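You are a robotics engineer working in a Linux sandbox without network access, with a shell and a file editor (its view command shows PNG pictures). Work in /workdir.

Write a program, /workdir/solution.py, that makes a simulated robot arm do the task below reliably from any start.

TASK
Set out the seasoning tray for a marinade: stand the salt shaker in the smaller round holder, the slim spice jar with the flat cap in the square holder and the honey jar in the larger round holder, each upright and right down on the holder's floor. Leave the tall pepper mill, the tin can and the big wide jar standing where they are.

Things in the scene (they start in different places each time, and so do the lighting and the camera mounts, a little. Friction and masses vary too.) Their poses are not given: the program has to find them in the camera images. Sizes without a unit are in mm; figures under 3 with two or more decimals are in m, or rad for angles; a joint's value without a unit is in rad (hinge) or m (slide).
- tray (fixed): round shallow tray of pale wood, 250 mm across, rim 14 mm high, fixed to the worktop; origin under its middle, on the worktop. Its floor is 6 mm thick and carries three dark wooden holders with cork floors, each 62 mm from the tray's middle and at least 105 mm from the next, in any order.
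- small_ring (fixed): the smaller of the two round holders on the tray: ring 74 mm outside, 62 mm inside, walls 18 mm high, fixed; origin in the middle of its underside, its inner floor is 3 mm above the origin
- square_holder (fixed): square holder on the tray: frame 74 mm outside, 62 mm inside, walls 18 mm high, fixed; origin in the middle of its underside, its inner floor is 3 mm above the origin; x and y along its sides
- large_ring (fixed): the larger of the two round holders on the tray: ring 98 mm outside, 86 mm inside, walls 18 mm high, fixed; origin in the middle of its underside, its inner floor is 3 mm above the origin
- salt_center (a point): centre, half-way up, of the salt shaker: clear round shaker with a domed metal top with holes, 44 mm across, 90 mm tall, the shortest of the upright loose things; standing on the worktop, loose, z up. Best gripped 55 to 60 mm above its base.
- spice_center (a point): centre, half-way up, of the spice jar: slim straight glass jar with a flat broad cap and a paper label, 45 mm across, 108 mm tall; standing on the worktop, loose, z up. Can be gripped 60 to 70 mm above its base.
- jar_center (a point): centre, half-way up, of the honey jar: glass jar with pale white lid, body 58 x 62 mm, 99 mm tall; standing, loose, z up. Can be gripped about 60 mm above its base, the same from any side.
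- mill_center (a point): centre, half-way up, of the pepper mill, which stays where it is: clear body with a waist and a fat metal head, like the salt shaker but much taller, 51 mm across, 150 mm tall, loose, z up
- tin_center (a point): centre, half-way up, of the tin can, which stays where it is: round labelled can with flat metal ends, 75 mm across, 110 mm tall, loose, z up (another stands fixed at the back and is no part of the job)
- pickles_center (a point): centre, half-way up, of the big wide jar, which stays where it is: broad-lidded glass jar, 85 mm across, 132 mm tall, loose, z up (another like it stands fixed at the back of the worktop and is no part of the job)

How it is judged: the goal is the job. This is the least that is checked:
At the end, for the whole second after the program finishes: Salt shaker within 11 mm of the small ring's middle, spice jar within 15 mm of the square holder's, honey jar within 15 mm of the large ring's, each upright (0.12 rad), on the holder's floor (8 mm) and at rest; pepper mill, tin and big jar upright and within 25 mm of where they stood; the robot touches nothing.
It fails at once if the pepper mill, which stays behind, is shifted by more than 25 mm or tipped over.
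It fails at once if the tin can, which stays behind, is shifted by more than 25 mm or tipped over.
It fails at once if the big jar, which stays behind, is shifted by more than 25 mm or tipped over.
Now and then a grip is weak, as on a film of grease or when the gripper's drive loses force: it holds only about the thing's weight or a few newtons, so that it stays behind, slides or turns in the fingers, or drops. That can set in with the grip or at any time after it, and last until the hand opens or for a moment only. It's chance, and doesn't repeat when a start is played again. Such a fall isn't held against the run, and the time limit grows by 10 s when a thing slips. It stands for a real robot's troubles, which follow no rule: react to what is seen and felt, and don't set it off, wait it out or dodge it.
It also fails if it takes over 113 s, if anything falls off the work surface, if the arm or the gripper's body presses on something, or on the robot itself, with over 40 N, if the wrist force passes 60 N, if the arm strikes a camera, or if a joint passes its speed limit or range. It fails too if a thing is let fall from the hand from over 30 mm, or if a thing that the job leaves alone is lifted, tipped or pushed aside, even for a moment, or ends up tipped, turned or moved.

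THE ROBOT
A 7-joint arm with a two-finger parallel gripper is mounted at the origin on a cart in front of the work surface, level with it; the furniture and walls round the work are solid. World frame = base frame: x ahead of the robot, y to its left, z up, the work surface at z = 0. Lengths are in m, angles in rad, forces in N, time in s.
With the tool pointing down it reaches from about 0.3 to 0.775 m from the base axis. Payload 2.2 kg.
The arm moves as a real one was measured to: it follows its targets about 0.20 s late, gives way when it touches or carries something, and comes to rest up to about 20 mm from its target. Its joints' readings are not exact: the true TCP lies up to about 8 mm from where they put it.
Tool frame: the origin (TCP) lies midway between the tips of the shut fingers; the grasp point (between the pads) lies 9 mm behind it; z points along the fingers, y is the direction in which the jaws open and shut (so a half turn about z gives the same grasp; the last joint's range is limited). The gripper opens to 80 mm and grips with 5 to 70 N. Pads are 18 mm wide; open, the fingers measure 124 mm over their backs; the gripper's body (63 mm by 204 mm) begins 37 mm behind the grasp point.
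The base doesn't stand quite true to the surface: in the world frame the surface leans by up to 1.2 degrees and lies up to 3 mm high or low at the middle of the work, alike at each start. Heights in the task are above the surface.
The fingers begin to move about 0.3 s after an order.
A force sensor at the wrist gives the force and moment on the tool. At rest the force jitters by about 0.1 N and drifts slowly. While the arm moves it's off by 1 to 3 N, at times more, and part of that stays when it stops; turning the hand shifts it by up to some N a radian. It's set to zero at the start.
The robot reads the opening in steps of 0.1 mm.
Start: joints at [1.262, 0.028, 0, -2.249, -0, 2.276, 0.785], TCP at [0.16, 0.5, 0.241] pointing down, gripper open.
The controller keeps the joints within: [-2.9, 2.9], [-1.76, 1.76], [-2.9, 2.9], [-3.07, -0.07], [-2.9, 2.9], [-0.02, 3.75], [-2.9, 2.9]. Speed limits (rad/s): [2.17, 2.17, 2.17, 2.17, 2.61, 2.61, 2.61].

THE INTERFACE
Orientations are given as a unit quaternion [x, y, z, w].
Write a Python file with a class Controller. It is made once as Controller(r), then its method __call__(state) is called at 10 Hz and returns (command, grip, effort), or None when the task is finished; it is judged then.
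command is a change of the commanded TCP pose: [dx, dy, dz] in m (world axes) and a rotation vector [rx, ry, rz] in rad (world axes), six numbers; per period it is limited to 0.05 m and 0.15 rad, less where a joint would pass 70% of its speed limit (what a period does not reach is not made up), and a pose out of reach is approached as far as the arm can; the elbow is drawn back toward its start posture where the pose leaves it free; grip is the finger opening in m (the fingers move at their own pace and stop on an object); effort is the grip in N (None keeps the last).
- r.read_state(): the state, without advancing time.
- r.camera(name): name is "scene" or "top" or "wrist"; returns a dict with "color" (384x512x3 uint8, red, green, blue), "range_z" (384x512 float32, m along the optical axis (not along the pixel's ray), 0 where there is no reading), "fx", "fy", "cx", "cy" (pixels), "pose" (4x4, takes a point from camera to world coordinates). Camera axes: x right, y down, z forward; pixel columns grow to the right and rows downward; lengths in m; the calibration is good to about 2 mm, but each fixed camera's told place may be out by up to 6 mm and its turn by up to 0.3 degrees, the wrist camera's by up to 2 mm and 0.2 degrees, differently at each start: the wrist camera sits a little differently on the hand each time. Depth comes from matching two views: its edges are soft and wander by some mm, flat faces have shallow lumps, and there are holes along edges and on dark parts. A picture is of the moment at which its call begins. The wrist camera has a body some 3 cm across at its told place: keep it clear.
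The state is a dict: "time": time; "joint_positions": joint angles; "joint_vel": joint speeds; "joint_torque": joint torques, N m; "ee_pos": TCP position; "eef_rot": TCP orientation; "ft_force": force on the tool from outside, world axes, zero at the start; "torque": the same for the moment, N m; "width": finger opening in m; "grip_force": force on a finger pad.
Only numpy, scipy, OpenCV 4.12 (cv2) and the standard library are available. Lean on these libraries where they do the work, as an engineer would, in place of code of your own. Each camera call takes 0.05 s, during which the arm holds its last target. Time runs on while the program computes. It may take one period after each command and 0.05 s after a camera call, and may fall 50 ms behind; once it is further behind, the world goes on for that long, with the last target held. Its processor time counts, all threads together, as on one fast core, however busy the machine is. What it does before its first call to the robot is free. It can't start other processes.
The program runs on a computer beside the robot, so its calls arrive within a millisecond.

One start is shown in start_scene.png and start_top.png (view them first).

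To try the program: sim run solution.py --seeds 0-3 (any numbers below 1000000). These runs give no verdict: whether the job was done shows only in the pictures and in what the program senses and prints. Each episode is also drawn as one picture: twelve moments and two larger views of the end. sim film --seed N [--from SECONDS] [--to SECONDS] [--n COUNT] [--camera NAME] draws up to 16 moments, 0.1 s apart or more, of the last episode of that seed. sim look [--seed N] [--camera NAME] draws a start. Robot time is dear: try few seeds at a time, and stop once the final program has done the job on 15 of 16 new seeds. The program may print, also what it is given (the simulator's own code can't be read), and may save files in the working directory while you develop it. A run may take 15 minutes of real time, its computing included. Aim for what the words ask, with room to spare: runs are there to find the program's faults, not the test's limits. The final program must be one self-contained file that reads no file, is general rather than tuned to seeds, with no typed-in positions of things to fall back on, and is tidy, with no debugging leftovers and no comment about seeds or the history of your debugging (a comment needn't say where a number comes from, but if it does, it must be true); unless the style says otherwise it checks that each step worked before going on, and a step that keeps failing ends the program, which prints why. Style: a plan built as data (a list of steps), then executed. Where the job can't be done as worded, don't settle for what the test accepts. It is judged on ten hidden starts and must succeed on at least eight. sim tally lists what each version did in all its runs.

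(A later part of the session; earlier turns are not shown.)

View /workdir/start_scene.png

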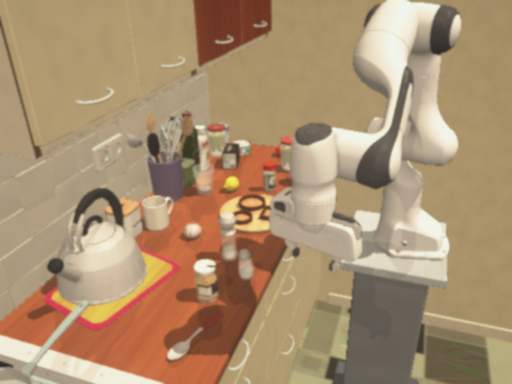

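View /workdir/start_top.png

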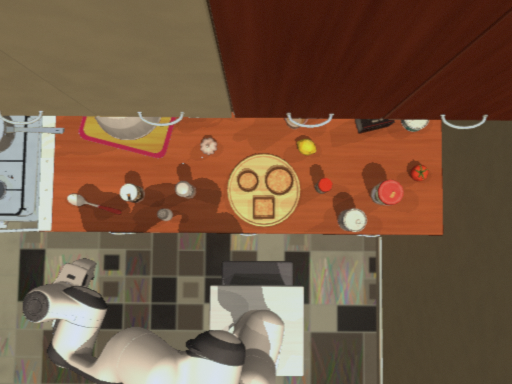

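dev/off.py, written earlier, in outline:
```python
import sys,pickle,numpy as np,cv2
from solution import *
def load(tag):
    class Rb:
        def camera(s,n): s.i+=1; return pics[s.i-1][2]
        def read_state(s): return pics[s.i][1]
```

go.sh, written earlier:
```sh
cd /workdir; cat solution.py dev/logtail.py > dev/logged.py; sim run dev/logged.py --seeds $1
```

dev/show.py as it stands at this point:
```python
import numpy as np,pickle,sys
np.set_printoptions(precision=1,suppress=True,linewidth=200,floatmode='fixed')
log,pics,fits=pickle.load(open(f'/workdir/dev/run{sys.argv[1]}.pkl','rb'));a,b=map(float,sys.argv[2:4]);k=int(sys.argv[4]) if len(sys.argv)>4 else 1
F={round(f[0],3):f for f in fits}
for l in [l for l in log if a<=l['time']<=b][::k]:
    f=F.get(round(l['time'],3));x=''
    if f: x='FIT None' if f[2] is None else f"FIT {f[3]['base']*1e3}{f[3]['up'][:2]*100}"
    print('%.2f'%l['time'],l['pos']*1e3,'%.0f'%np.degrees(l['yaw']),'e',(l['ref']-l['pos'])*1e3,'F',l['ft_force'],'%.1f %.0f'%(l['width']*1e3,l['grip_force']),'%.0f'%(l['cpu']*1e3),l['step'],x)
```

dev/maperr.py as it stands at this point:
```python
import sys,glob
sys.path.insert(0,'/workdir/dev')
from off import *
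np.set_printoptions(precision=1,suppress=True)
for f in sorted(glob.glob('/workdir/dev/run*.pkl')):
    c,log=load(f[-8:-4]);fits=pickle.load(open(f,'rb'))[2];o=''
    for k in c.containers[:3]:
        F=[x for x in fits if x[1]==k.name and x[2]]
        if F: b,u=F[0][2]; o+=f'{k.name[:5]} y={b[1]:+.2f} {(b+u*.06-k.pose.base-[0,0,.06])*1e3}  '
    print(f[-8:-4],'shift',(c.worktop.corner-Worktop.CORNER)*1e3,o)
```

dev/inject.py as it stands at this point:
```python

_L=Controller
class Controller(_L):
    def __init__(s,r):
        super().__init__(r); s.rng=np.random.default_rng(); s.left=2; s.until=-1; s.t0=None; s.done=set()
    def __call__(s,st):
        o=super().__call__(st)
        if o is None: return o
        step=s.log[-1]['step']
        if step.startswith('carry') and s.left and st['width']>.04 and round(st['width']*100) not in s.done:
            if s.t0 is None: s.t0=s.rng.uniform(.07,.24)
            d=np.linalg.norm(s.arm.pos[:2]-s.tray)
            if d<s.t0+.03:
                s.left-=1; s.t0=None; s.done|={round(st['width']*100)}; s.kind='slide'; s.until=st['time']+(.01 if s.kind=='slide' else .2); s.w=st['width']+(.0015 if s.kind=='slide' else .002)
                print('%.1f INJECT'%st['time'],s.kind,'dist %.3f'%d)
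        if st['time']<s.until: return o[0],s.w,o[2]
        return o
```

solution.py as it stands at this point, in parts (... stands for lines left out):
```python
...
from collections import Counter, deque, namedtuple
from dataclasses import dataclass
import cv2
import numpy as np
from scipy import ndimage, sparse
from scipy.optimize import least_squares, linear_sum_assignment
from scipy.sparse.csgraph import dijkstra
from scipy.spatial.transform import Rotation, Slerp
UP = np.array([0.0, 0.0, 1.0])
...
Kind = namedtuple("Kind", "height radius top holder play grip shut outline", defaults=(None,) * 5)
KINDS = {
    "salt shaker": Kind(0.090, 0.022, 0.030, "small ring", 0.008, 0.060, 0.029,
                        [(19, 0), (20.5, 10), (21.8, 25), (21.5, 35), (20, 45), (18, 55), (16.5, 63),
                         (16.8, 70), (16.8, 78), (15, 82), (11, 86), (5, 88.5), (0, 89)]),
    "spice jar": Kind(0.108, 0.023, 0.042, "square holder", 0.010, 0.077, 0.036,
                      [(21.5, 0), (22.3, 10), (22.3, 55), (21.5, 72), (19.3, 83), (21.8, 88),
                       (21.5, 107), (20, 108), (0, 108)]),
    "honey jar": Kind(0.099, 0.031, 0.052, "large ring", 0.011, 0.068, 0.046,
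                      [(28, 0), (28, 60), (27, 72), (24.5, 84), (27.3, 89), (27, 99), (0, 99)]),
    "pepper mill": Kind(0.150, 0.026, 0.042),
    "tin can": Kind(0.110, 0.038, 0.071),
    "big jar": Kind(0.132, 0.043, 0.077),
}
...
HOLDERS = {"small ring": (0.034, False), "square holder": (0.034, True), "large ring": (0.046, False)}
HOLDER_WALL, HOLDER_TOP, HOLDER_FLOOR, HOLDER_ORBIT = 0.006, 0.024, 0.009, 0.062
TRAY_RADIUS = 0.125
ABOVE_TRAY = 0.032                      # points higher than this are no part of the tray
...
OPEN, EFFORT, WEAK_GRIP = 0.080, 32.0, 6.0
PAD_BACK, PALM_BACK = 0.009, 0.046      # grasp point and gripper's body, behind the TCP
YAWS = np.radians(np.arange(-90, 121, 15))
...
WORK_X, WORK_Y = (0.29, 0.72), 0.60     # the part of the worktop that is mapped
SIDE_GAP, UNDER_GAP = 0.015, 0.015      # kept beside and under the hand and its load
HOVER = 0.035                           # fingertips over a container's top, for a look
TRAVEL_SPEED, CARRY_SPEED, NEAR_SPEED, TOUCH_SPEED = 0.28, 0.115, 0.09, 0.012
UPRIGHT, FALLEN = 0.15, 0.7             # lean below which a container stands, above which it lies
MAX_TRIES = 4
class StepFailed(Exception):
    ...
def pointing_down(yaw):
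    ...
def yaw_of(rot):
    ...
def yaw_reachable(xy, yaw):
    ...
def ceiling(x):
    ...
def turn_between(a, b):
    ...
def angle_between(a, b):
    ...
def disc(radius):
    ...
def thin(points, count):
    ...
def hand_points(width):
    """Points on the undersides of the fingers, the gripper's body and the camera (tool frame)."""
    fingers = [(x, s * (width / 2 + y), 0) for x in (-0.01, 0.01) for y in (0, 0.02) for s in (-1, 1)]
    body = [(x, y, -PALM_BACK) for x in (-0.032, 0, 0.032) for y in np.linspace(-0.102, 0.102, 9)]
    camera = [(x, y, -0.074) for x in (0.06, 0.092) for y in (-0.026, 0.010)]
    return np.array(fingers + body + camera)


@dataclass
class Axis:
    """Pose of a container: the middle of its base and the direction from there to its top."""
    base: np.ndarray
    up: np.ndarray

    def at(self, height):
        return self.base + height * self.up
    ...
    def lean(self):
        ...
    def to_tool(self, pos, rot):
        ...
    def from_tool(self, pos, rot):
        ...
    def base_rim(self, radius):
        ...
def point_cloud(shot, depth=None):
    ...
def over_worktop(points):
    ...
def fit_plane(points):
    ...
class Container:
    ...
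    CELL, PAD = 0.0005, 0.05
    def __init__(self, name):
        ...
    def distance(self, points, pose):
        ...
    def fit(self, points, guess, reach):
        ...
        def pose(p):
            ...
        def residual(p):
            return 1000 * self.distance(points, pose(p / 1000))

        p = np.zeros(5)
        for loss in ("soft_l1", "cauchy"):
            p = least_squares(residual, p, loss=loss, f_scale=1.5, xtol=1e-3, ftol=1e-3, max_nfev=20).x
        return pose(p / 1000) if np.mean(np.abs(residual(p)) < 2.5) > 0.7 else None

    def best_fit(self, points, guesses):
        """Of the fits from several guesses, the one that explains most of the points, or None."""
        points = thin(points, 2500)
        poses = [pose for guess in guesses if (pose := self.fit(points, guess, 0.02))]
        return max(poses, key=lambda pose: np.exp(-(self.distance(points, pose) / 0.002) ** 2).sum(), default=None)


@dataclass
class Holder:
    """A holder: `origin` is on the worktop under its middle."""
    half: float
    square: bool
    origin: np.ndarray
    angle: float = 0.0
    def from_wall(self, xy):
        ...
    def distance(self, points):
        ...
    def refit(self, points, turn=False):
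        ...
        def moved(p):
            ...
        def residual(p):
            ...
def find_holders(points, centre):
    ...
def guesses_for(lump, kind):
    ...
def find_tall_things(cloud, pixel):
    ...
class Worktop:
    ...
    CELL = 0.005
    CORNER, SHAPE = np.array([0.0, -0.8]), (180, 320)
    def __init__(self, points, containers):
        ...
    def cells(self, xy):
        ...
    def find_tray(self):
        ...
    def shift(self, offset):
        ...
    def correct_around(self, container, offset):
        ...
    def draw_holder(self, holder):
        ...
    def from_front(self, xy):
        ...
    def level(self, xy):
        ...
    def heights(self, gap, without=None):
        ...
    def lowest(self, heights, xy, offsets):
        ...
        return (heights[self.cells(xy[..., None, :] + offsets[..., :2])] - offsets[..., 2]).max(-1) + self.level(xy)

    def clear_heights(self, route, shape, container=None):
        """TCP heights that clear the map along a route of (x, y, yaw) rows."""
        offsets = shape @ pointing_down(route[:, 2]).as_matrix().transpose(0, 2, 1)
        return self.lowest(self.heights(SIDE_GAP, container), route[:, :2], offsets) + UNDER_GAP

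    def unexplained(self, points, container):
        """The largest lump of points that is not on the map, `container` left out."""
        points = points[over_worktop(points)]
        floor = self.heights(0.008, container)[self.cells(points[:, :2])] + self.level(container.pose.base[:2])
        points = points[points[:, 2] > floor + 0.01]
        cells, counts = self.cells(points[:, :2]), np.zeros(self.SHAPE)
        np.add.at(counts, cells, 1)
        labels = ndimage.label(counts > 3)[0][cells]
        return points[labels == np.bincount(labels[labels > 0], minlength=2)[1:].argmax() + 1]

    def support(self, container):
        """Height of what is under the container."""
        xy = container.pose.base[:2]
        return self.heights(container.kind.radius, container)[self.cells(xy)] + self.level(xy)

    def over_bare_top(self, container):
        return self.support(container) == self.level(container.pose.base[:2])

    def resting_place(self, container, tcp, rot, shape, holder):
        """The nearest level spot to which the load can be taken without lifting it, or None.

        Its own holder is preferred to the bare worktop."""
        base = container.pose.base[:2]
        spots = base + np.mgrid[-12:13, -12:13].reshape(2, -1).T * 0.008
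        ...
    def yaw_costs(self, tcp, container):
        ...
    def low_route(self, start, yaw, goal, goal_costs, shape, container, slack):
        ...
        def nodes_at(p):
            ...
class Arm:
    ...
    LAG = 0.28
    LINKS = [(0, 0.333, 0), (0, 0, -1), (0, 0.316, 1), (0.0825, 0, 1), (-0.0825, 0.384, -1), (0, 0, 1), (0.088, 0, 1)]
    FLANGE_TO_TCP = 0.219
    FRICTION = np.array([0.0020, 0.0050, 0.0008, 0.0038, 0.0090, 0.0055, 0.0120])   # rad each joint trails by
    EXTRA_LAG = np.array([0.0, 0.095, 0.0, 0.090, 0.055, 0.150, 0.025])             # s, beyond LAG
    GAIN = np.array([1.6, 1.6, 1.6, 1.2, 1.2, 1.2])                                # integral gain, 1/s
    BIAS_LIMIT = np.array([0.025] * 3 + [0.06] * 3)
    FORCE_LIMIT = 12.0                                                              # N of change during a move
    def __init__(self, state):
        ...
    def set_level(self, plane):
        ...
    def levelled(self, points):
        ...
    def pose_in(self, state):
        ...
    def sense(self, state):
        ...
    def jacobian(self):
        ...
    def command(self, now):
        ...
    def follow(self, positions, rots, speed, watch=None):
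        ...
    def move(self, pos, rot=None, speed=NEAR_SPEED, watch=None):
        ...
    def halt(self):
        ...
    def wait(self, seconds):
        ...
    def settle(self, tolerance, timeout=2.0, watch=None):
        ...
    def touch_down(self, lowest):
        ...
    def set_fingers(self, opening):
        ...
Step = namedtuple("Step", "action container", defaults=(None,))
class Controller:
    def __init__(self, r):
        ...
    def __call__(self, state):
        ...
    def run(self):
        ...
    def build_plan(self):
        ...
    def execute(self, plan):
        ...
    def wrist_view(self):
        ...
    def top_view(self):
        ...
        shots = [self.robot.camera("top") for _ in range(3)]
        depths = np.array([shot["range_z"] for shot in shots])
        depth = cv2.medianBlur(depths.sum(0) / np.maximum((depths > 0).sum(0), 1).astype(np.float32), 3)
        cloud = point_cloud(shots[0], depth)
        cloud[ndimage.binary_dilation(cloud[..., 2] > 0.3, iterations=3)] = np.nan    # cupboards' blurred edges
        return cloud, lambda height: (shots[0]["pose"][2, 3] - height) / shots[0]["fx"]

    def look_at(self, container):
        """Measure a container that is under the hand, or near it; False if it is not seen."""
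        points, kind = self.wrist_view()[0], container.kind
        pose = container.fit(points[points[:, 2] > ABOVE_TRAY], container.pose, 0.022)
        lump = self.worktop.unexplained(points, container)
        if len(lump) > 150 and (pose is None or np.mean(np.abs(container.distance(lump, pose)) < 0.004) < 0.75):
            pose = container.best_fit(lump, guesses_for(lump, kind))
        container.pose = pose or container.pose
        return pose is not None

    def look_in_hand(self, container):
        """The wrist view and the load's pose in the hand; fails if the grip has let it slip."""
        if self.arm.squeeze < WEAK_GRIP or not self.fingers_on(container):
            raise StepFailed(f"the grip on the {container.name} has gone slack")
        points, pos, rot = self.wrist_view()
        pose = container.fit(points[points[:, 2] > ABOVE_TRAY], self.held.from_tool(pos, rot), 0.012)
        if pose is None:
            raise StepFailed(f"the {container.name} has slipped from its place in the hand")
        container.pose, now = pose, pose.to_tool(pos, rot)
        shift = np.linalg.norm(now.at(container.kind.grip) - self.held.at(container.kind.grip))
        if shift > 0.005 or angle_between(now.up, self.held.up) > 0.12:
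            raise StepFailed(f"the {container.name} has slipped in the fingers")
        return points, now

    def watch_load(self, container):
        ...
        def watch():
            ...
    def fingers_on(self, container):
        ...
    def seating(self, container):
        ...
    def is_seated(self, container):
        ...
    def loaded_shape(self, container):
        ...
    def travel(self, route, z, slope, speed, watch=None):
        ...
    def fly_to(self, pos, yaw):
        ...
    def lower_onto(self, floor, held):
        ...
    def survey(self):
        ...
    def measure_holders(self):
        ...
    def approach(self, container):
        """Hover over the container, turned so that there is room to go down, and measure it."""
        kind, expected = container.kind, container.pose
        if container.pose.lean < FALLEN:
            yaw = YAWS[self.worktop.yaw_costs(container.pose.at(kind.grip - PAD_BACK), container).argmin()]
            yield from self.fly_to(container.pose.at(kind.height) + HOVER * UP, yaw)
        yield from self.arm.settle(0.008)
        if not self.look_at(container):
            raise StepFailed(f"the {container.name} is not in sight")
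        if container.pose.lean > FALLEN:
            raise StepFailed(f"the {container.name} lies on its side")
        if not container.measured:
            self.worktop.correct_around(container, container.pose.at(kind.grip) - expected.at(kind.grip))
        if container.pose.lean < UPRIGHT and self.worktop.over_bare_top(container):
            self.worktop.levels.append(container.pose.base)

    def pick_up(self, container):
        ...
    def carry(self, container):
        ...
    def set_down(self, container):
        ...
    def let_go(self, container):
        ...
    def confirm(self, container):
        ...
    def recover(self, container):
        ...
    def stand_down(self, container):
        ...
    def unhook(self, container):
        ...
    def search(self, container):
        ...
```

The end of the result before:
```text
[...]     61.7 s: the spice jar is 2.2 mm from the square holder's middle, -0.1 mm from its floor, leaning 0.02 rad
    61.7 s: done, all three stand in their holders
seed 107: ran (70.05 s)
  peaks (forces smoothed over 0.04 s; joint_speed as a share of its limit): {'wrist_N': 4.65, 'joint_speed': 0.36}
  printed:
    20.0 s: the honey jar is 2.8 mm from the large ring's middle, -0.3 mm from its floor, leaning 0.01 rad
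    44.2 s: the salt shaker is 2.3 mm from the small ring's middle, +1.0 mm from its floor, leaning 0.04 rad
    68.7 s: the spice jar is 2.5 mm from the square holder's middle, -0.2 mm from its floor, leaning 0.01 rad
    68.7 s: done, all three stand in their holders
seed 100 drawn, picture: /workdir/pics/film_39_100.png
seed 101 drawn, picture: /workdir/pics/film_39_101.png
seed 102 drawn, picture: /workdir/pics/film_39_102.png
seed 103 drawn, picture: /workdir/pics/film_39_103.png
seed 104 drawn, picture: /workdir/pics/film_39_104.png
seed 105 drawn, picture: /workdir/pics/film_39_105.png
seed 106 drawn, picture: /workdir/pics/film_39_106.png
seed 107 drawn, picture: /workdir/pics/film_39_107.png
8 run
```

```bash
cd /workdir; sim run solution.py --seeds 108-115; sim tally
```

```text
seed 108: ran (60.85 s)
  peaks (forces smoothed over 0.04 s; joint_speed as a share of its limit): {'wrist_N': 6.06, 'joint_speed': 0.38}
  printed:
    20.6 s: the honey jar is 2.0 mm from the large ring's middle, -0.4 mm from its floor, leaning 0.02 rad
    39.3 s: the spice jar is 1.1 mm from the square holder's middle, -0.3 mm from its floor, leaning 0.02 rad
    59.5 s: the salt shaker is 2.8 mm from the small ring's middle, +0.9 mm from its floor, leaning 0.04 rad
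    59.5 s: done, all three stand in their holders
seed 109: ran (80.3 s)
  peaks (forces smoothed over 0.04 s; joint_speed as a share of its limit): {'wrist_N': 4.92, 'joint_speed': 0.37}
  printed:
    22.4 s: the spice jar is 2.4 mm from the square holder's middle, -0.1 mm from its floor, leaning 0.03 rad
    42.2 s: the honey jar is 3.1 mm from the large ring's middle, +0.4 mm from its floor, leaning 0.02 rad
    52.4 s: step 'pick up' failed: the grip on the salt shaker has gone slack
    79.0 s: the salt shaker is 2.5 mm from the small ring's middle, +0.9 mm from its floor, leaning 0.05 rad
    79.0 s: done, all three stand in their holders
seed 110: ran (72.0 s)
  peaks (forces smoothed over 0.04 s; joint_speed as a share of its limit): {'wrist_N': 5.86, 'joint_speed': 0.42}
  printed:
    21.2 s: the salt shaker is 0.7 mm from the small ring's middle, +0.8 mm from its floor, leaning 0.05 rad
    46.9 s: the spice jar is 1.9 mm from the square holder's middle, -0.3 mm from its floor, leaning 0.02 rad
    70.7 s: the honey jar is 4.2 mm from the large ring's middle, -0.3 mm from its floor, leaning 0.02 rad
    70.7 s: done, all three stand in their holders
seed 111: ran (64.3 s)
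  peaks (forces smoothed over 0.04 s; joint_speed as a share of its limit): {'wrist_N': 4.45, 'joint_speed': 0.39}
  printed:
    20.6 s: the salt shaker is 4.4 mm from the small ring's middle, +0.8 mm from its floor, leaning 0.06 rad
    40.5 s: the spice jar is 2.4 mm from the square holder's middle, -0.3 mm from its floor, leaning 0.03 rad
    63.0 s: the honey jar is 4.2 mm from the large ring's middle, -0.1 mm from its floor, leaning 0.03 rad
    63.0 s: done, all three stand in their holders
seed 112: ran (74.45 s)
  peaks (forces smoothed over 0.04 s; joint_speed as a share of its limit): {'wrist_N': 5.96, 'joint_speed': 0.45}
  printed:
    26.4 s: the salt shaker is 2.1 mm from the small ring's middle, +0.9 mm from its floor, leaning 0.06 rad
    49.9 s: the spice jar is 2.1 mm from the square holder's middle, -0.4 mm from its floor, leaning 0.03 rad
    73.1 s: the honey jar is 3.8 mm from the large ring's middle, -0.1 mm from its floor, leaning 0.01 rad
    73.1 s: done, all three stand in their holders
seed 113: ran (73.6 s, 0.05 s of it while the program computed)
  peaks (forces smoothed over 0.04 s; joint_speed as a share of its limit): {'wrist_N': 15.01, 'joint_speed': 0.31}
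  printed:
    22.2 s: the spice jar is 2.6 mm from the square holder's middle, -0.0 mm from its floor, leaning 0.01 rad
    41.1 s: the honey jar is 3.6 mm from the large ring's middle, -0.3 mm from its floor, leaning 0.02 rad
    48.8 s: step 'pick up' failed: the hand ran into something
    53.2 s: while recovering, the salt shaker is not in sight
    57.5 s: step 'approach' failed: the salt shaker is not in sight
    59.8 s: while recovering, the salt shaker is not in sight
    61.6 s: step 'approach' failed: the salt shaker is not in sight
    64.0 s: while recovering, the salt shaker is not in sight
    65.8 s: step 'approach' failed: the salt shaker is not in sight
    68.1 s: while recovering, the salt shaker is not in sight
    70.0 s: step 'approach' failed: the salt shaker is not in sight
    72.2 s: while recovering, the salt shaker is not in sight
    Giving up: step 'approach' failed 4 times, last because the salt shaker is not in sight.
seed 114: ran (63.9 s)
  peaks (forces smoothed over 0.04 s; joint_speed as a share of its limit): {'wrist_N': 5.44, 'joint_speed': 0.39}
  printed:
    20.0 s: the salt shaker is 1.9 mm from the small ring's middle, +0.9 mm from its floor, leaning 0.05 rad
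    41.4 s: the spice jar is 3.5 mm from the square holder's middle, -0.1 mm from its floor, leaning 0.02 rad
    62.5 s: the honey jar is 4.8 mm from the large ring's middle, +0.2 mm from its floor, leaning 0.03 rad
    62.5 s: done, all three stand in their holders
seed 115: ran (67.45 s)
  peaks (forces smoothed over 0.04 s; joint_speed as a share of its limit): {'wrist_N': 5.32, 'joint_speed': 0.34}
  printed:
    21.9 s: the honey jar is 3.9 mm from the large ring's middle, -0.3 mm from its floor, leaning 0.02 rad
    42.7 s: the spice jar is 2.6 mm from the square holder's middle, -0.1 mm from its floor, leaning 0.03 rad
    66.1 s: the salt shaker is 2.3 mm from the small ring's middle, +1.0 mm from its floor, leaning 0.06 rad
    66.1 s: done, all three stand in their holders
seed 108 drawn, picture: /workdir/pics/film_47_108.png
seed 109 drawn, picture: /workdir/pics/film_47_109.png
seed 110 drawn, picture: /workdir/pics/film_47_110.png
seed 111 drawn, picture: /workdir/pics/film_47_111.png
seed 112 drawn, picture: /workdir/pics/film_47_112.png
seed 113 drawn, picture: /workdir/pics/film_47_113.png
seed 114 drawn, picture: /workdir/pics/film_47_114.png
seed 115 drawn, picture: /workdir/pics/film_47_115.png
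8 run
version 1, dev/dump.py: 6 runs, on seeds 0-5; peak wrist force 0 N, highest fall 0 mm, largest shift of a thing to be left alone 0 mm
version 2, dev/probe.py: 1 runs, on seeds 0; peak wrist force 10 N, highest fall 0 mm, largest shift of a thing to be left alone 0 mm
version 3, dev/logged.py: 1 runs, on seeds 0; peak wrist force 0 N, highest fall 0 mm, largest shift of a thing to be left alone 0 mm
version 4, dev/logged.py: 1 runs, on seeds 0; peak wrist force 4 N, highest fall 0 mm, largest shift of a thing to be left alone 0 mm
version 5, dev/logged.py: 1 runs, on seeds 1; peak wrist force 4 N, highest fall 0 mm, largest shift of a thing to be left alone 0 mm
version 6, dev/logged.py: 8 runs, on seeds 2-9; peak wrist force 6 N, highest fall 0 mm, largest shift of a thing to be left alone 0 mm
version 7, dev/logged.py: 1 runs, on seeds 6; peak wrist force 5 N, highest fall 0 mm, largest shift of a thing to be left alone 0 mm
version 8, dev/injected.py: 4 runs, on seeds 10-13; peak wrist force 7 N, highest fall 14 mm, largest shift of a thing to be left alone 0 mm
version 9, dev/injected.py: 4 runs, on seeds 11-14; peak wrist force 12 N, highest fall 20 mm, largest shift of a thing to be left alone 0 mm
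version 10, dev/injected.py: 4 runs, on seeds 11,14-16; peak wrist force 8 N, highest fall 8 mm, largest shift of a thing to be left alone 0 mm
version 11, solution.py as it stands: 16 runs, on seeds 100-115; peak wrist force 15 N, highest fall 0 mm, largest shift of a thing to be left alone 4 mm
```

```bash
cd /workdir; sim film --seed 113 --from 47.9 --to 49.4 --n 16 --camera wrist
```

View /workdir/pics/part_5_113.png

View /workdir/pics/film_47_113.png

```text
picture: /workdir/pics/part_5_113.png
```

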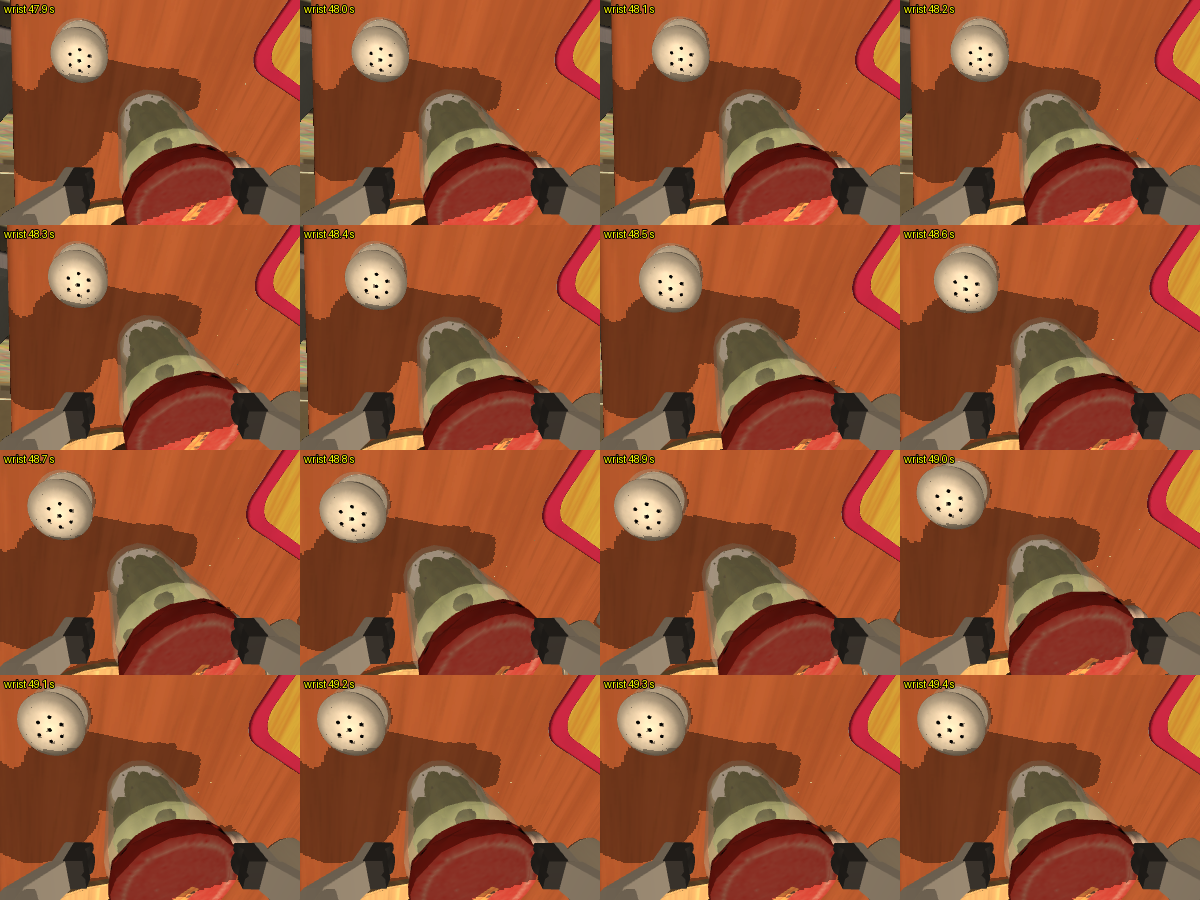

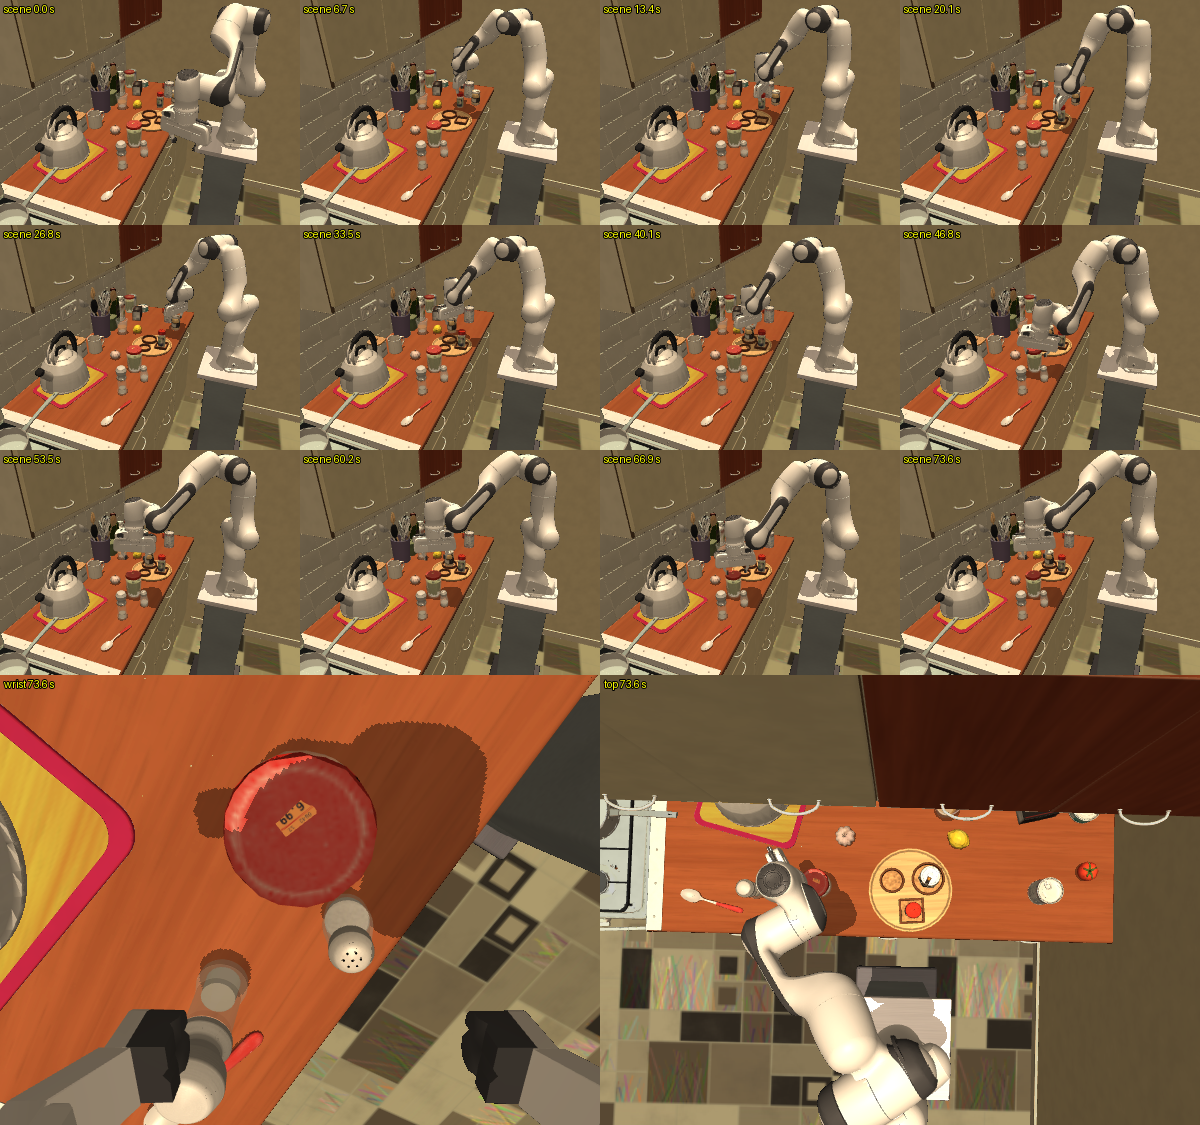

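```bash
cd /workdir; python3 - <<'E'
s=open('/workdir/solution.py').read()
def rep(a,b):
    global s
    assert s.count(a)==1,(s.count(a),a)
    s=s.replace(a,b)
def between(a,b,new):
    global s
    i=s.index(a); j=s.index(b,i) if b else len(s)
    s=s[:i]+new+s[j:]
between("    def unexplained","    def support",'''    def unexplained(self, points, container):
        """The largest lumps of points that are not on the map, `container` left out."""
        points = points[over_worktop(points)]
        floor = self.heights(0.018, container)[self.cells(points[:, :2])] + self.level(container.pose.base[:2])
        points = points[points[:, 2] > floor + 0.01]
        cells, counts = self.cells(points[:, :2]), np.zeros(self.SHAPE)
        np.add.at(counts, cells, 1)
        labels = ndimage.label(counts > 3)[0][cells]
        return [points[labels == label] for label, size in Counter(labels[labels > 0]).most_common(3) if size > 150]

    def is_possible(self, container, pose):
        """Whether the container could be there: neither afloat, nor sunk, nor inside another one."""
        middle, kind = pose.at(container.kind.height / 2), container.kind
        lowest = min(pose.base[2], pose.at(kind.height)[2]) - kind.radius * np.sin(pose.lean)
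        apart = all(np.linalg.norm(other.pose.base[:2] - middle[:2]) > other.kind.radius + kind.radius - 0.012
                    for other in self.containers if other is not container)
        return apart and -0.02 < lowest - self.level(middle[:2]) < HOLDER_TOP + 0.01

''')
between("    def look_at","    def look_in_hand",'''    def look_at(self, container):
        """Measure a container where it is believed to be, or failing that nearby; False if it is not seen."""
        points = self.wrist_view()[0]
        tall = points[points[:, 2] > ABOVE_TRAY]

        def candidates():
            yield container.fit(tall, container.pose, 0.022)
            for lump in self.worktop.unexplained(points, container):
                yield container.best_fit(lump, guesses_for(lump, container.kind))

        for pose in filter(None, candidates()):
            pose = container.fit(tall, pose, 0.015)     # a fit to part of something else does not survive this
            if pose and self.worktop.is_possible(container, pose):
                container.pose = pose
                return True
        return False

''')
rep('''        if not container.measured:
            self.worktop.correct_around(container, container.pose.at(kind.grip) - expected.at(kind.grip))
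''','''        offset = container.pose.at(kind.grip) - expected.at(kind.grip)
        if np.hypot(*offset[:2]) > 0.025:
            raise StepFailed(f"the {container.name} is not where the hand was turned for it")
        if not container.measured:
            self.worktop.correct_around(container, offset)
''')
open('/workdir/solution.py','w').write(s)
E
cat > dev/looktest.py <<'E'
# replay logged hover views: from the mapped pose, and from deliberately wrong beliefs
import sys,glob
sys.path.insert(0,'/workdir/dev')
from off import *
rng=np.random.default_rng(0);res=Counter();worst=0
for f in sorted(glob.glob('/workdir/dev/run*.pkl')):
    c,log=load(f[-8:-4]);_,pics,fits=pickle.load(open(f,'rb'));seen=set()
    for t,name,p,_ in fits:
        if name in seen or p is None: continue
        seen.add(name);k=[x for x in c.containers if x.name==name][0]
        pic=[x for x in pics if abs(x[1]['time']-t)<.01]
        if pic:
            _,st,shot=pic[0];c.robot=type('R',(),dict(read_state=lambda s:st,camera=lambda s,n:shot))();c.arm.sense(st);truth=p[0]+.06*p[1];m=k.pose
            for d in (0,.015,.03,.03,.045,.045,.07,.07,.12):
                a=rng.uniform(0,6.28);k.pose=Axis(m.base+[d*np.cos(a),d*np.sin(a),0],UP)
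                ok=c.look_at(k);e=np.linalg.norm(k.pose.at(.06)-truth)
                r='unseen' if not ok else 'right' if e<.003 else 'WRONG';res[d,r]+=1
                if r!='right':print(f[-8:-4],name,d,r,round(e,3),round(k.pose.lean,2))
        k.pose=Axis(c.holders[k.kind.holder].origin+[0,0,.009],UP)
print(sorted(res.items()))
E
sh dev/go.sh 113; python3 dev/looktest.py
```

```text
seed 113: ran (70.85 s)
  peaks (forces smoothed over 0.04 s; joint_speed as a share of its limit): {'wrist_N': 4.83, 'joint_speed': 0.33}
  printed:
    22.2 s: the spice jar is 2.9 mm from the square holder's middle, -0.1 mm from its floor, leaning 0.01 rad
    41.2 s: the honey jar is 3.4 mm from the large ring's middle, -0.3 mm from its floor, leaning 0.02 rad
    69.5 s: the salt shaker is 3.1 mm from the small ring's middle, +1.0 mm from its floor, leaning 0.04 rad
    69.5 s: done, all three stand in their holders
    tag 0543
seed 113 drawn, picture: /workdir/pics/film_48_113.png
1 run
0334 honey jar 0.07 WRONG 0.005 0.02
0334 honey jar 0.12 WRONG 0.087 0.55
0543 honey jar 0.07 WRONG 0.008 0.02
3074 honey jar 0.07 WRONG 0.028 0.02
6127 honey jar 0.07 WRONG 0.013 0.03
6541 honey jar 0.12 WRONG 0.114 1.53
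7047 honey jar 0.07 WRONG 0.031 0.02
7047 honey jar 0.07 WRONG 0.019 0.03
7062 honey jar 0.045 WRONG 0.004 0.02
8180 honey jar 0.07 WRONG 0.019 0.03
8692 salt shaker 0.07 WRONG 0.093 0.12
9341 honey jar 0.07 WRONG 0.017 0.03
[((0, 'right'), 48), ((0.015, 'right'), 48), ((0.03, 'right'), 96), ((0.045, 'WRONG'), 1), ((0.045, 'right'), 95), ((0.07, 'WRONG'), 9), ((0.07, 'right'), 87), ((0.12, 'WRONG'), 2), ((0.12, 'right'), 46)]
```

```bash
cd /workdir; python3 - <<'E'
s=open('/workdir/solution.py').read()
def rep(a,b):
    global s
    assert s.count(a)==1,(s.count(a),a)
    s=s.replace(a,b)
def between(a,b,new):
    global s
    i=s.index(a); j=s.index(b,i) if b else len(s)
    s=s[:i]+new+s[j:]
between("    def best_fit","@dataclass\nclass Holder",'''    def likeliest(self, points, poses):
        """Of the poses, the one that explains most of the points, or None."""
        return max(filter(None, poses), default=None,
                   key=lambda pose: np.exp(-(self.distance(points, pose) / 0.002) ** 2).sum())

    def best_fit(self, points, guesses):
        """The likeliest of the fits from several guesses, or None."""
        points = thin(points, 2500)
        return self.likeliest(points, [self.fit(points, guess, 0.02) for guess in guesses])


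''')
between("    def look_at","    def look_in_hand",'''    def look_at(self, container):
        """Measure a container where it is believed to be, or failing that nearby; False if it is not seen."""
        points, kind = self.wrist_view()[0], container.kind
        tall = points[points[:, 2] > ABOVE_TRAY]

        def verified(pose):
            """Fitted again to all the points around it, and only if it could be there."""
            pose = pose and container.fit(tall, pose, 0.02)
            return pose if pose and self.worktop.is_possible(container, pose) else None

        pose = verified(container.fit(tall, container.pose, 0.022))
        if pose is None or np.linalg.norm(pose.at(kind.grip) - container.pose.at(kind.grip)) > 0.02:
            lumps = self.worktop.unexplained(points, container)
            poses = [verified(container.best_fit(lump, guesses_for(lump, kind))) for lump in lumps]
            pose = container.likeliest(tall, poses + [pose])
        container.pose = pose or container.pose
        return pose is not None

''')
open('/workdir/solution.py','w').write(s)
s=open('/workdir/dev/inject.py').read()
s=s.replace("s.kind='slide'","s.kind='drop'").replace(" and st['width']>.04 and"," and").replace("uniform(.07,.24)","uniform(.11,.24)")
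open('/workdir/dev/inject.py','w').write(s)
E
python3 dev/looktest.py; cat solution.py dev/logtail.py dev/inject.py > dev/injected.py; sim run dev/injected.py --seeds 17-18
```

```text
[((0, 'right'), 48), ((0.015, 'right'), 48), ((0.03, 'right'), 96), ((0.045, 'right'), 96), ((0.07, 'right'), 96), ((0.12, 'right'), 48)]
seed 17: ran (91.15 s)
  peaks (forces smoothed over 0.04 s; joint_speed as a share of its limit): {'wrist_N': 8.14, 'joint_speed': 0.39}
  printed:
    11.6 INJECT drop dist 0.192
    12.1 s: step 'carry' failed: the grip on the salt shaker has gone slack
    31.1 s: the salt shaker is 3.1 mm from the small ring's middle, +0.9 mm from its floor, leaning 0.06 rad
    42.1 INJECT drop dist 0.227
    42.5 s: step 'carry' failed: the grip on the spice jar has gone slack
    64.3 s: the spice jar is 1.2 mm from the square holder's middle, +0.1 mm from its floor, leaning 0.03 rad
    89.8 s: the honey jar is 4.0 mm from the large ring's middle, -0.2 mm from its floor, leaning 0.02 rad
    89.8 s: done, all three stand in their holders
    tag 5647
seed 18: ran (20.7 s)
  peaks (forces smoothed over 0.04 s; joint_speed as a share of its limit): {'wrist_N': 4.49, 'joint_speed': 0.33}
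  printed:
    11.2 INJECT drop dist 0.152
    11.6 s: step 'carry' failed: the grip on the honey jar has gone slack
    14.3 s: step 'approach' failed: the honey jar lies on its side
    15.6 s: step 'approach' failed: the honey jar lies on its side
    16.9 s: step 'approach' failed: the honey jar lies on its side
    18.2 s: step 'approach' failed: the honey jar lies on its side
    Giving up: step 'approach' failed 4 times, last because the honey jar lies on its side.
    tag 5281
seed 17 drawn, picture: /workdir/pics/film_50_17.png
seed 18 drawn, picture: /workdir/pics/film_50_18.png
2 run
```

```bash
cd /workdir; sim run solution.py --seeds 200-215 | grep -v "drawn"; sim tally | tail -1
```

```text
seed 200: ran (68.25 s)
  peaks (forces smoothed over 0.04 s; joint_speed as a share of its limit): {'wrist_N': 6.3, 'joint_speed': 0.37}
  printed:
    21.9 s: the salt shaker is 2.4 mm from the small ring's middle, +0.7 mm from its floor, leaning 0.06 rad
    46.1 s: the spice jar is 2.6 mm from the square holder's middle, -0.0 mm from its floor, leaning 0.03 rad
    66.9 s: the honey jar is 1.4 mm from the large ring's middle, -0.0 mm from its floor, leaning 0.02 rad
    66.9 s: done, all three stand in their holders
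seed 201: ran (65.65 s)
  peaks (forces smoothed over 0.04 s; joint_speed as a share of its limit): {'wrist_N': 4.24, 'joint_speed': 0.37}
  printed:
    21.1 s: the salt shaker is 2.7 mm from the small ring's middle, +0.9 mm from its floor, leaning 0.06 rad
    44.7 s: the spice jar is 2.2 mm from the square holder's middle, -0.2 mm from its floor, leaning 0.03 rad
    64.3 s: the honey jar is 2.3 mm from the large ring's middle, -0.3 mm from its floor, leaning 0.01 rad
    64.3 s: done, all three stand in their holders
seed 202: ran (70.7 s)
  peaks (forces smoothed over 0.04 s; joint_speed as a share of its limit): {'wrist_N': 4.96, 'joint_speed': 0.33}
  printed:
    21.6 s: the spice jar is 2.3 mm from the square holder's middle, -0.1 mm from its floor, leaning 0.02 rad
    45.5 s: the salt shaker is 2.6 mm from the small ring's middle, +0.9 mm from its floor, leaning 0.07 rad
    69.3 s: the honey jar is 2.6 mm from the large ring's middle, +0.0 mm from its floor, leaning 0.01 rad
    69.3 s: done, all three stand in their holders
seed 203: ran (67.5 s)
  peaks (forces smoothed over 0.04 s; joint_speed as a share of its limit): {'wrist_N': 6.13, 'joint_speed': 0.36}
  printed:
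    22.8 s: the honey jar is 3.7 mm from the large ring's middle, +0.1 mm from its floor, leaning 0.03 rad
    46.0 s: the salt shaker is 2.0 mm from the small ring's middle, +1.1 mm from its floor, leaning 0.06 rad
    66.2 s: the spice jar is 2.8 mm from the square holder's middle, -0.4 mm from its floor, leaning 0.01 rad
    66.2 s: done, all three stand in their holders
seed 204: ran (64.65 s)
  peaks (forces smoothed over 0.04 s; joint_speed as a share of its limit): {'wrist_N': 5.53, 'joint_speed': 0.36}
  printed:
    19.4 s: the honey jar is 2.1 mm from the large ring's middle, -0.1 mm from its floor, leaning 0.01 rad
    40.9 s: the spice jar is 1.1 mm from the square holder's middle, +0.1 mm from its floor, leaning 0.02 rad
    63.3 s: the salt shaker is 3.0 mm from the small ring's middle, +1.0 mm from its floor, leaning 0.05 rad
    63.3 s: done, all three stand in their holders
seed 205: ran (77.95 s)
  peaks (forces smoothed over 0.04 s; joint_speed as a share of its limit): {'wrist_N': 5.7, 'joint_speed': 0.4}
  printed:
    9.7 s: step 'pick up' failed: the grip on the spice jar has gone slack
    30.9 s: the spice jar is 3.8 mm from the square holder's middle, -0.3 mm from its floor, leaning 0.01 rad
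    52.9 s: the honey jar is 2.3 mm from the large ring's middle, +0.1 mm from its floor, leaning 0.01 rad
    76.6 s: the salt shaker is 2.4 mm from the small ring's middle, +0.8 mm from its floor, leaning 0.06 rad
    76.6 s: done, all three stand in their holders
seed 206: ran (89.65 s)
  peaks (forces smoothed over 0.04 s; joint_speed as a share of its limit): {'wrist_N': 5.74, 'joint_speed': 0.46}
  printed:
    9.0 s: step 'pick up' failed: the honey jar has slipped in the fingers
    30.6 s: the honey jar is 2.7 mm from the large ring's middle, -0.3 mm from its floor, leaning 0.02 rad
    56.2 s: the salt shaker is 2.7 mm from the small ring's middle, +0.6 mm from its floor, leaning 0.05 rad
    63.7 s: step 'pick up' failed: the grip on the spice jar has gone slack
    88.3 s: the spice jar is 3.7 mm from the square holder's middle, -0.2 mm from its floor, leaning 0.01 rad
    88.3 s: done, all three stand in their holders
seed 207: ran (63.8 s)
  peaks (forces smoothed over 0.04 s; joint_speed as a share of its limit): {'wrist_N': 5.71, 'joint_speed': 0.38}
  printed:
    21.4 s: the honey jar is 4.2 mm from the large ring's middle, -0.2 mm from its floor, leaning 0.02 rad
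    40.8 s: the salt shaker is 2.4 mm from the small ring's middle, +0.9 mm from its floor, leaning 0.05 rad
    62.5 s: the spice jar is 2.6 mm from the square holder's middle, -0.1 mm from its floor, leaning 0.03 rad
    62.5 s: done, all three stand in their holders
seed 208: ran (63.1 s)
  peaks (forces smoothed over 0.04 s; joint_speed as a share of its limit): {'wrist_N': 4.69, 'joint_speed': 0.42}
  printed:
    21.8 s: the spice jar is 2.9 mm from the square holder's middle, +0.0 mm from its floor, leaning 0.03 rad
    39.8 s: the salt shaker is 3.2 mm from the small ring's middle, +1.1 mm from its floor, leaning 0.08 rad
    61.8 s: the honey jar is 4.2 mm from the large ring's middle, -0.1 mm from its floor, leaning 0.02 rad
    61.8 s: done, all three stand in their holders
seed 209: ran (69.61 s, 0.06 s of it while the program computed)
  peaks (forces smoothed over 0.04 s; joint_speed as a share of its limit): {'wrist_N': 5.76, 'joint_speed': 0.49}
  printed:
    20.2 s: the honey jar is 2.8 mm from the large ring's middle, -0.3 mm from its floor, leaning 0.02 rad
    45.5 s: the salt shaker is 3.7 mm from the small ring's middle, +0.9 mm from its floor, leaning 0.06 rad
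    68.3 s: the spice jar is 2.2 mm from the square holder's middle, +0.2 mm from its floor, leaning 0.04 rad
    68.3 s: done, all three stand in their holders
seed 210: ran (70.1 s)
  peaks (forces smoothed over 0.04 s; joint_speed as a share of its limit): {'wrist_N': 5.19, 'joint_speed': 0.37}
  printed:
    24.1 s: the spice jar is 3.5 mm from the square holder's middle, -0.2 mm from its floor, leaning 0.01 rad
    45.6 s: the honey jar is 4.3 mm from the large ring's middle, -0.2 mm from its floor, leaning 0.02 rad
    68.8 s: the salt shaker is 2.2 mm from the small ring's middle, +1.1 mm from its floor, leaning 0.07 rad
    68.8 s: done, all three stand in their holders
seed 211: ran (68.5 s)
  peaks (forces smoothed over 0.04 s; joint_speed as a share of its limit): {'wrist_N': 5.03, 'joint_speed': 0.33}
  printed:
    21.4 s: the spice jar is 2.1 mm from the square holder's middle, -0.3 mm from its floor, leaning 0.01 rad
    44.1 s: the honey jar is 4.3 mm from the large ring's middle, +0.2 mm from its floor, leaning 0.03 rad
    67.2 s: the salt shaker is 3.0 mm from the small ring's middle, +0.9 mm from its floor, leaning 0.06 rad
    67.2 s: done, all three stand in their holders
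seed 212: ran (62.8 s)
  peaks (forces smoothed over 0.04 s; joint_speed as a share of its limit): {'wrist_N': 5.51, 'joint_speed': 0.27}
  printed:
    22.1 s: the salt shaker is 2.1 mm from the small ring's middle, +0.7 mm from its floor, leaning 0.05 rad
    40.5 s: the spice jar is 2.6 mm from the square holder's middle, -0.4 mm from its floor, leaning 0.01 rad
    61.5 s: the honey jar is 3.9 mm from the large ring's middle, -0.0 mm from its floor, leaning 0.01 rad
    61.5 s: done, all three stand in their holders
seed 213: ran (62.6 s)
  peaks (forces smoothed over 0.04 s; joint_speed as a share of its limit): {'wrist_N': 4.25, 'joint_speed': 0.45}
  printed:
    19.3 s: the honey jar is 1.6 mm from the large ring's middle, -0.3 mm from its floor, leaning 0.02 rad
    40.2 s: the salt shaker is 1.7 mm from the small ring's middle, +0.7 mm from its floor, leaning 0.06 rad
    61.2 s: the spice jar is 3.2 mm from the square holder's middle, -0.1 mm from its floor, leaning 0.03 rad
    61.2 s: done, all three stand in their holders
seed 214: ran (62.0 s)
  peaks (forces smoothed over 0.04 s; joint_speed as a share of its limit): {'wrist_N': 5.03, 'joint_speed': 0.45}
  printed:
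    21.2 s: the honey jar is 3.2 mm from the large ring's middle, -0.0 mm from its floor, leaning 0.01 rad
    40.9 s: the spice jar is 3.6 mm from the square holder's middle, +0.2 mm from its floor, leaning 0.02 rad
    60.6 s: the salt shaker is 3.3 mm from the small ring's middle, +1.0 mm from its floor, leaning 0.04 rad
    60.6 s: done, all three stand in their holders
seed 215: ran (72.45 s)
  peaks (forces smoothed over 0.04 s; joint_speed as a share of its limit): {'wrist_N': 5.71, 'joint_speed': 0.45}
  printed:
    27.6 s: the salt shaker is 2.9 mm from the small ring's middle, +1.0 mm from its floor, leaning 0.04 rad
    48.5 s: the spice jar is 1.7 mm from the square holder's middle, -0.3 mm from its floor, leaning 0.02 rad
    71.1 s: the honey jar is 2.4 mm from the large ring's middle, -0.1 mm from its floor, leaning 0.01 rad
    71.1 s: done, all three stand in their holders
16 run
version 14, solution.py as it stands: 16 runs, on seeds 200-215; peak wrist force 6 N, highest fall 0 mm, largest shift of a thing to be left alone 0 mm
```

```bash
cd /workdir; python3 - <<'E'
import cv2,glob,numpy as np
im=[]
for s in range(200,216):
    a=cv2.imread(glob.glob(f'pics/film_*_{s}.png')[0]); im.append(np.vstack([cv2.resize(a[675:,:600],(440,330)),a[790:960,680:1120]]))
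cv2.imwrite('dev/a.png',np.vstack([np.hstack(im[i:i+4]) for i in range(0,16,4)]))
E
grep -nE "seed|open\(|pickle|debug" solution.py; awk 'length>120' solution.py; wc -l solution.py
```

View /workdir/dev/a.png

```text
1002 solution.py
```

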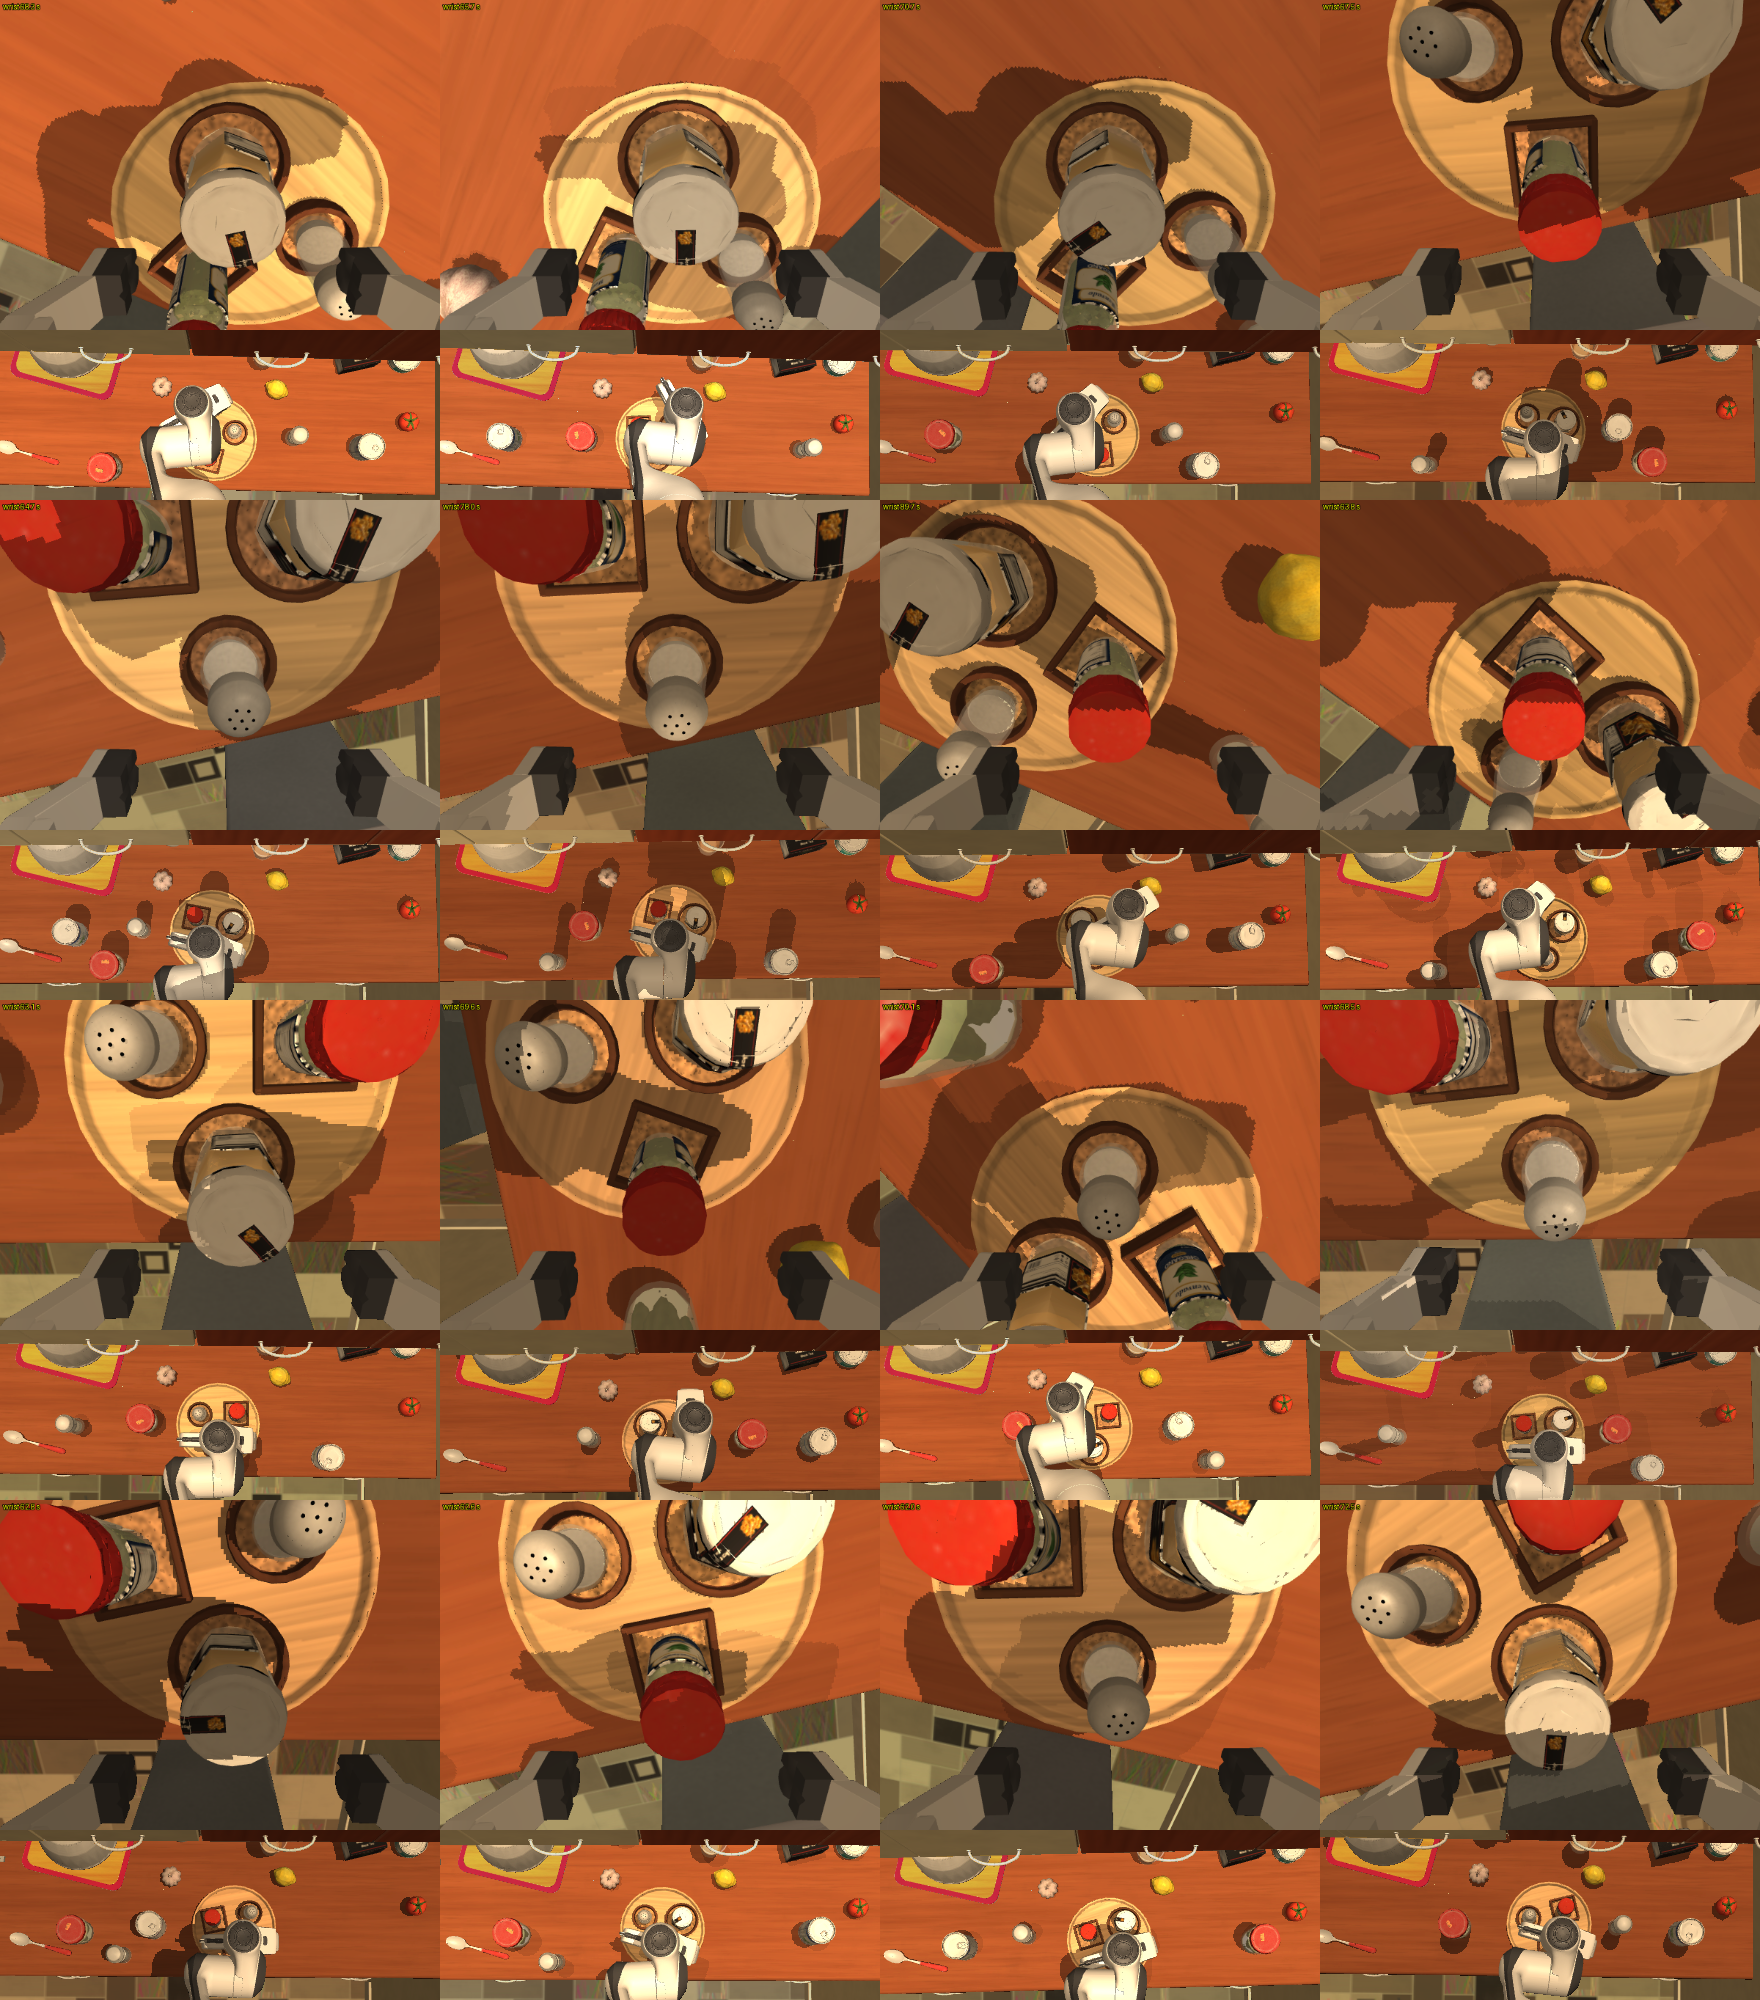

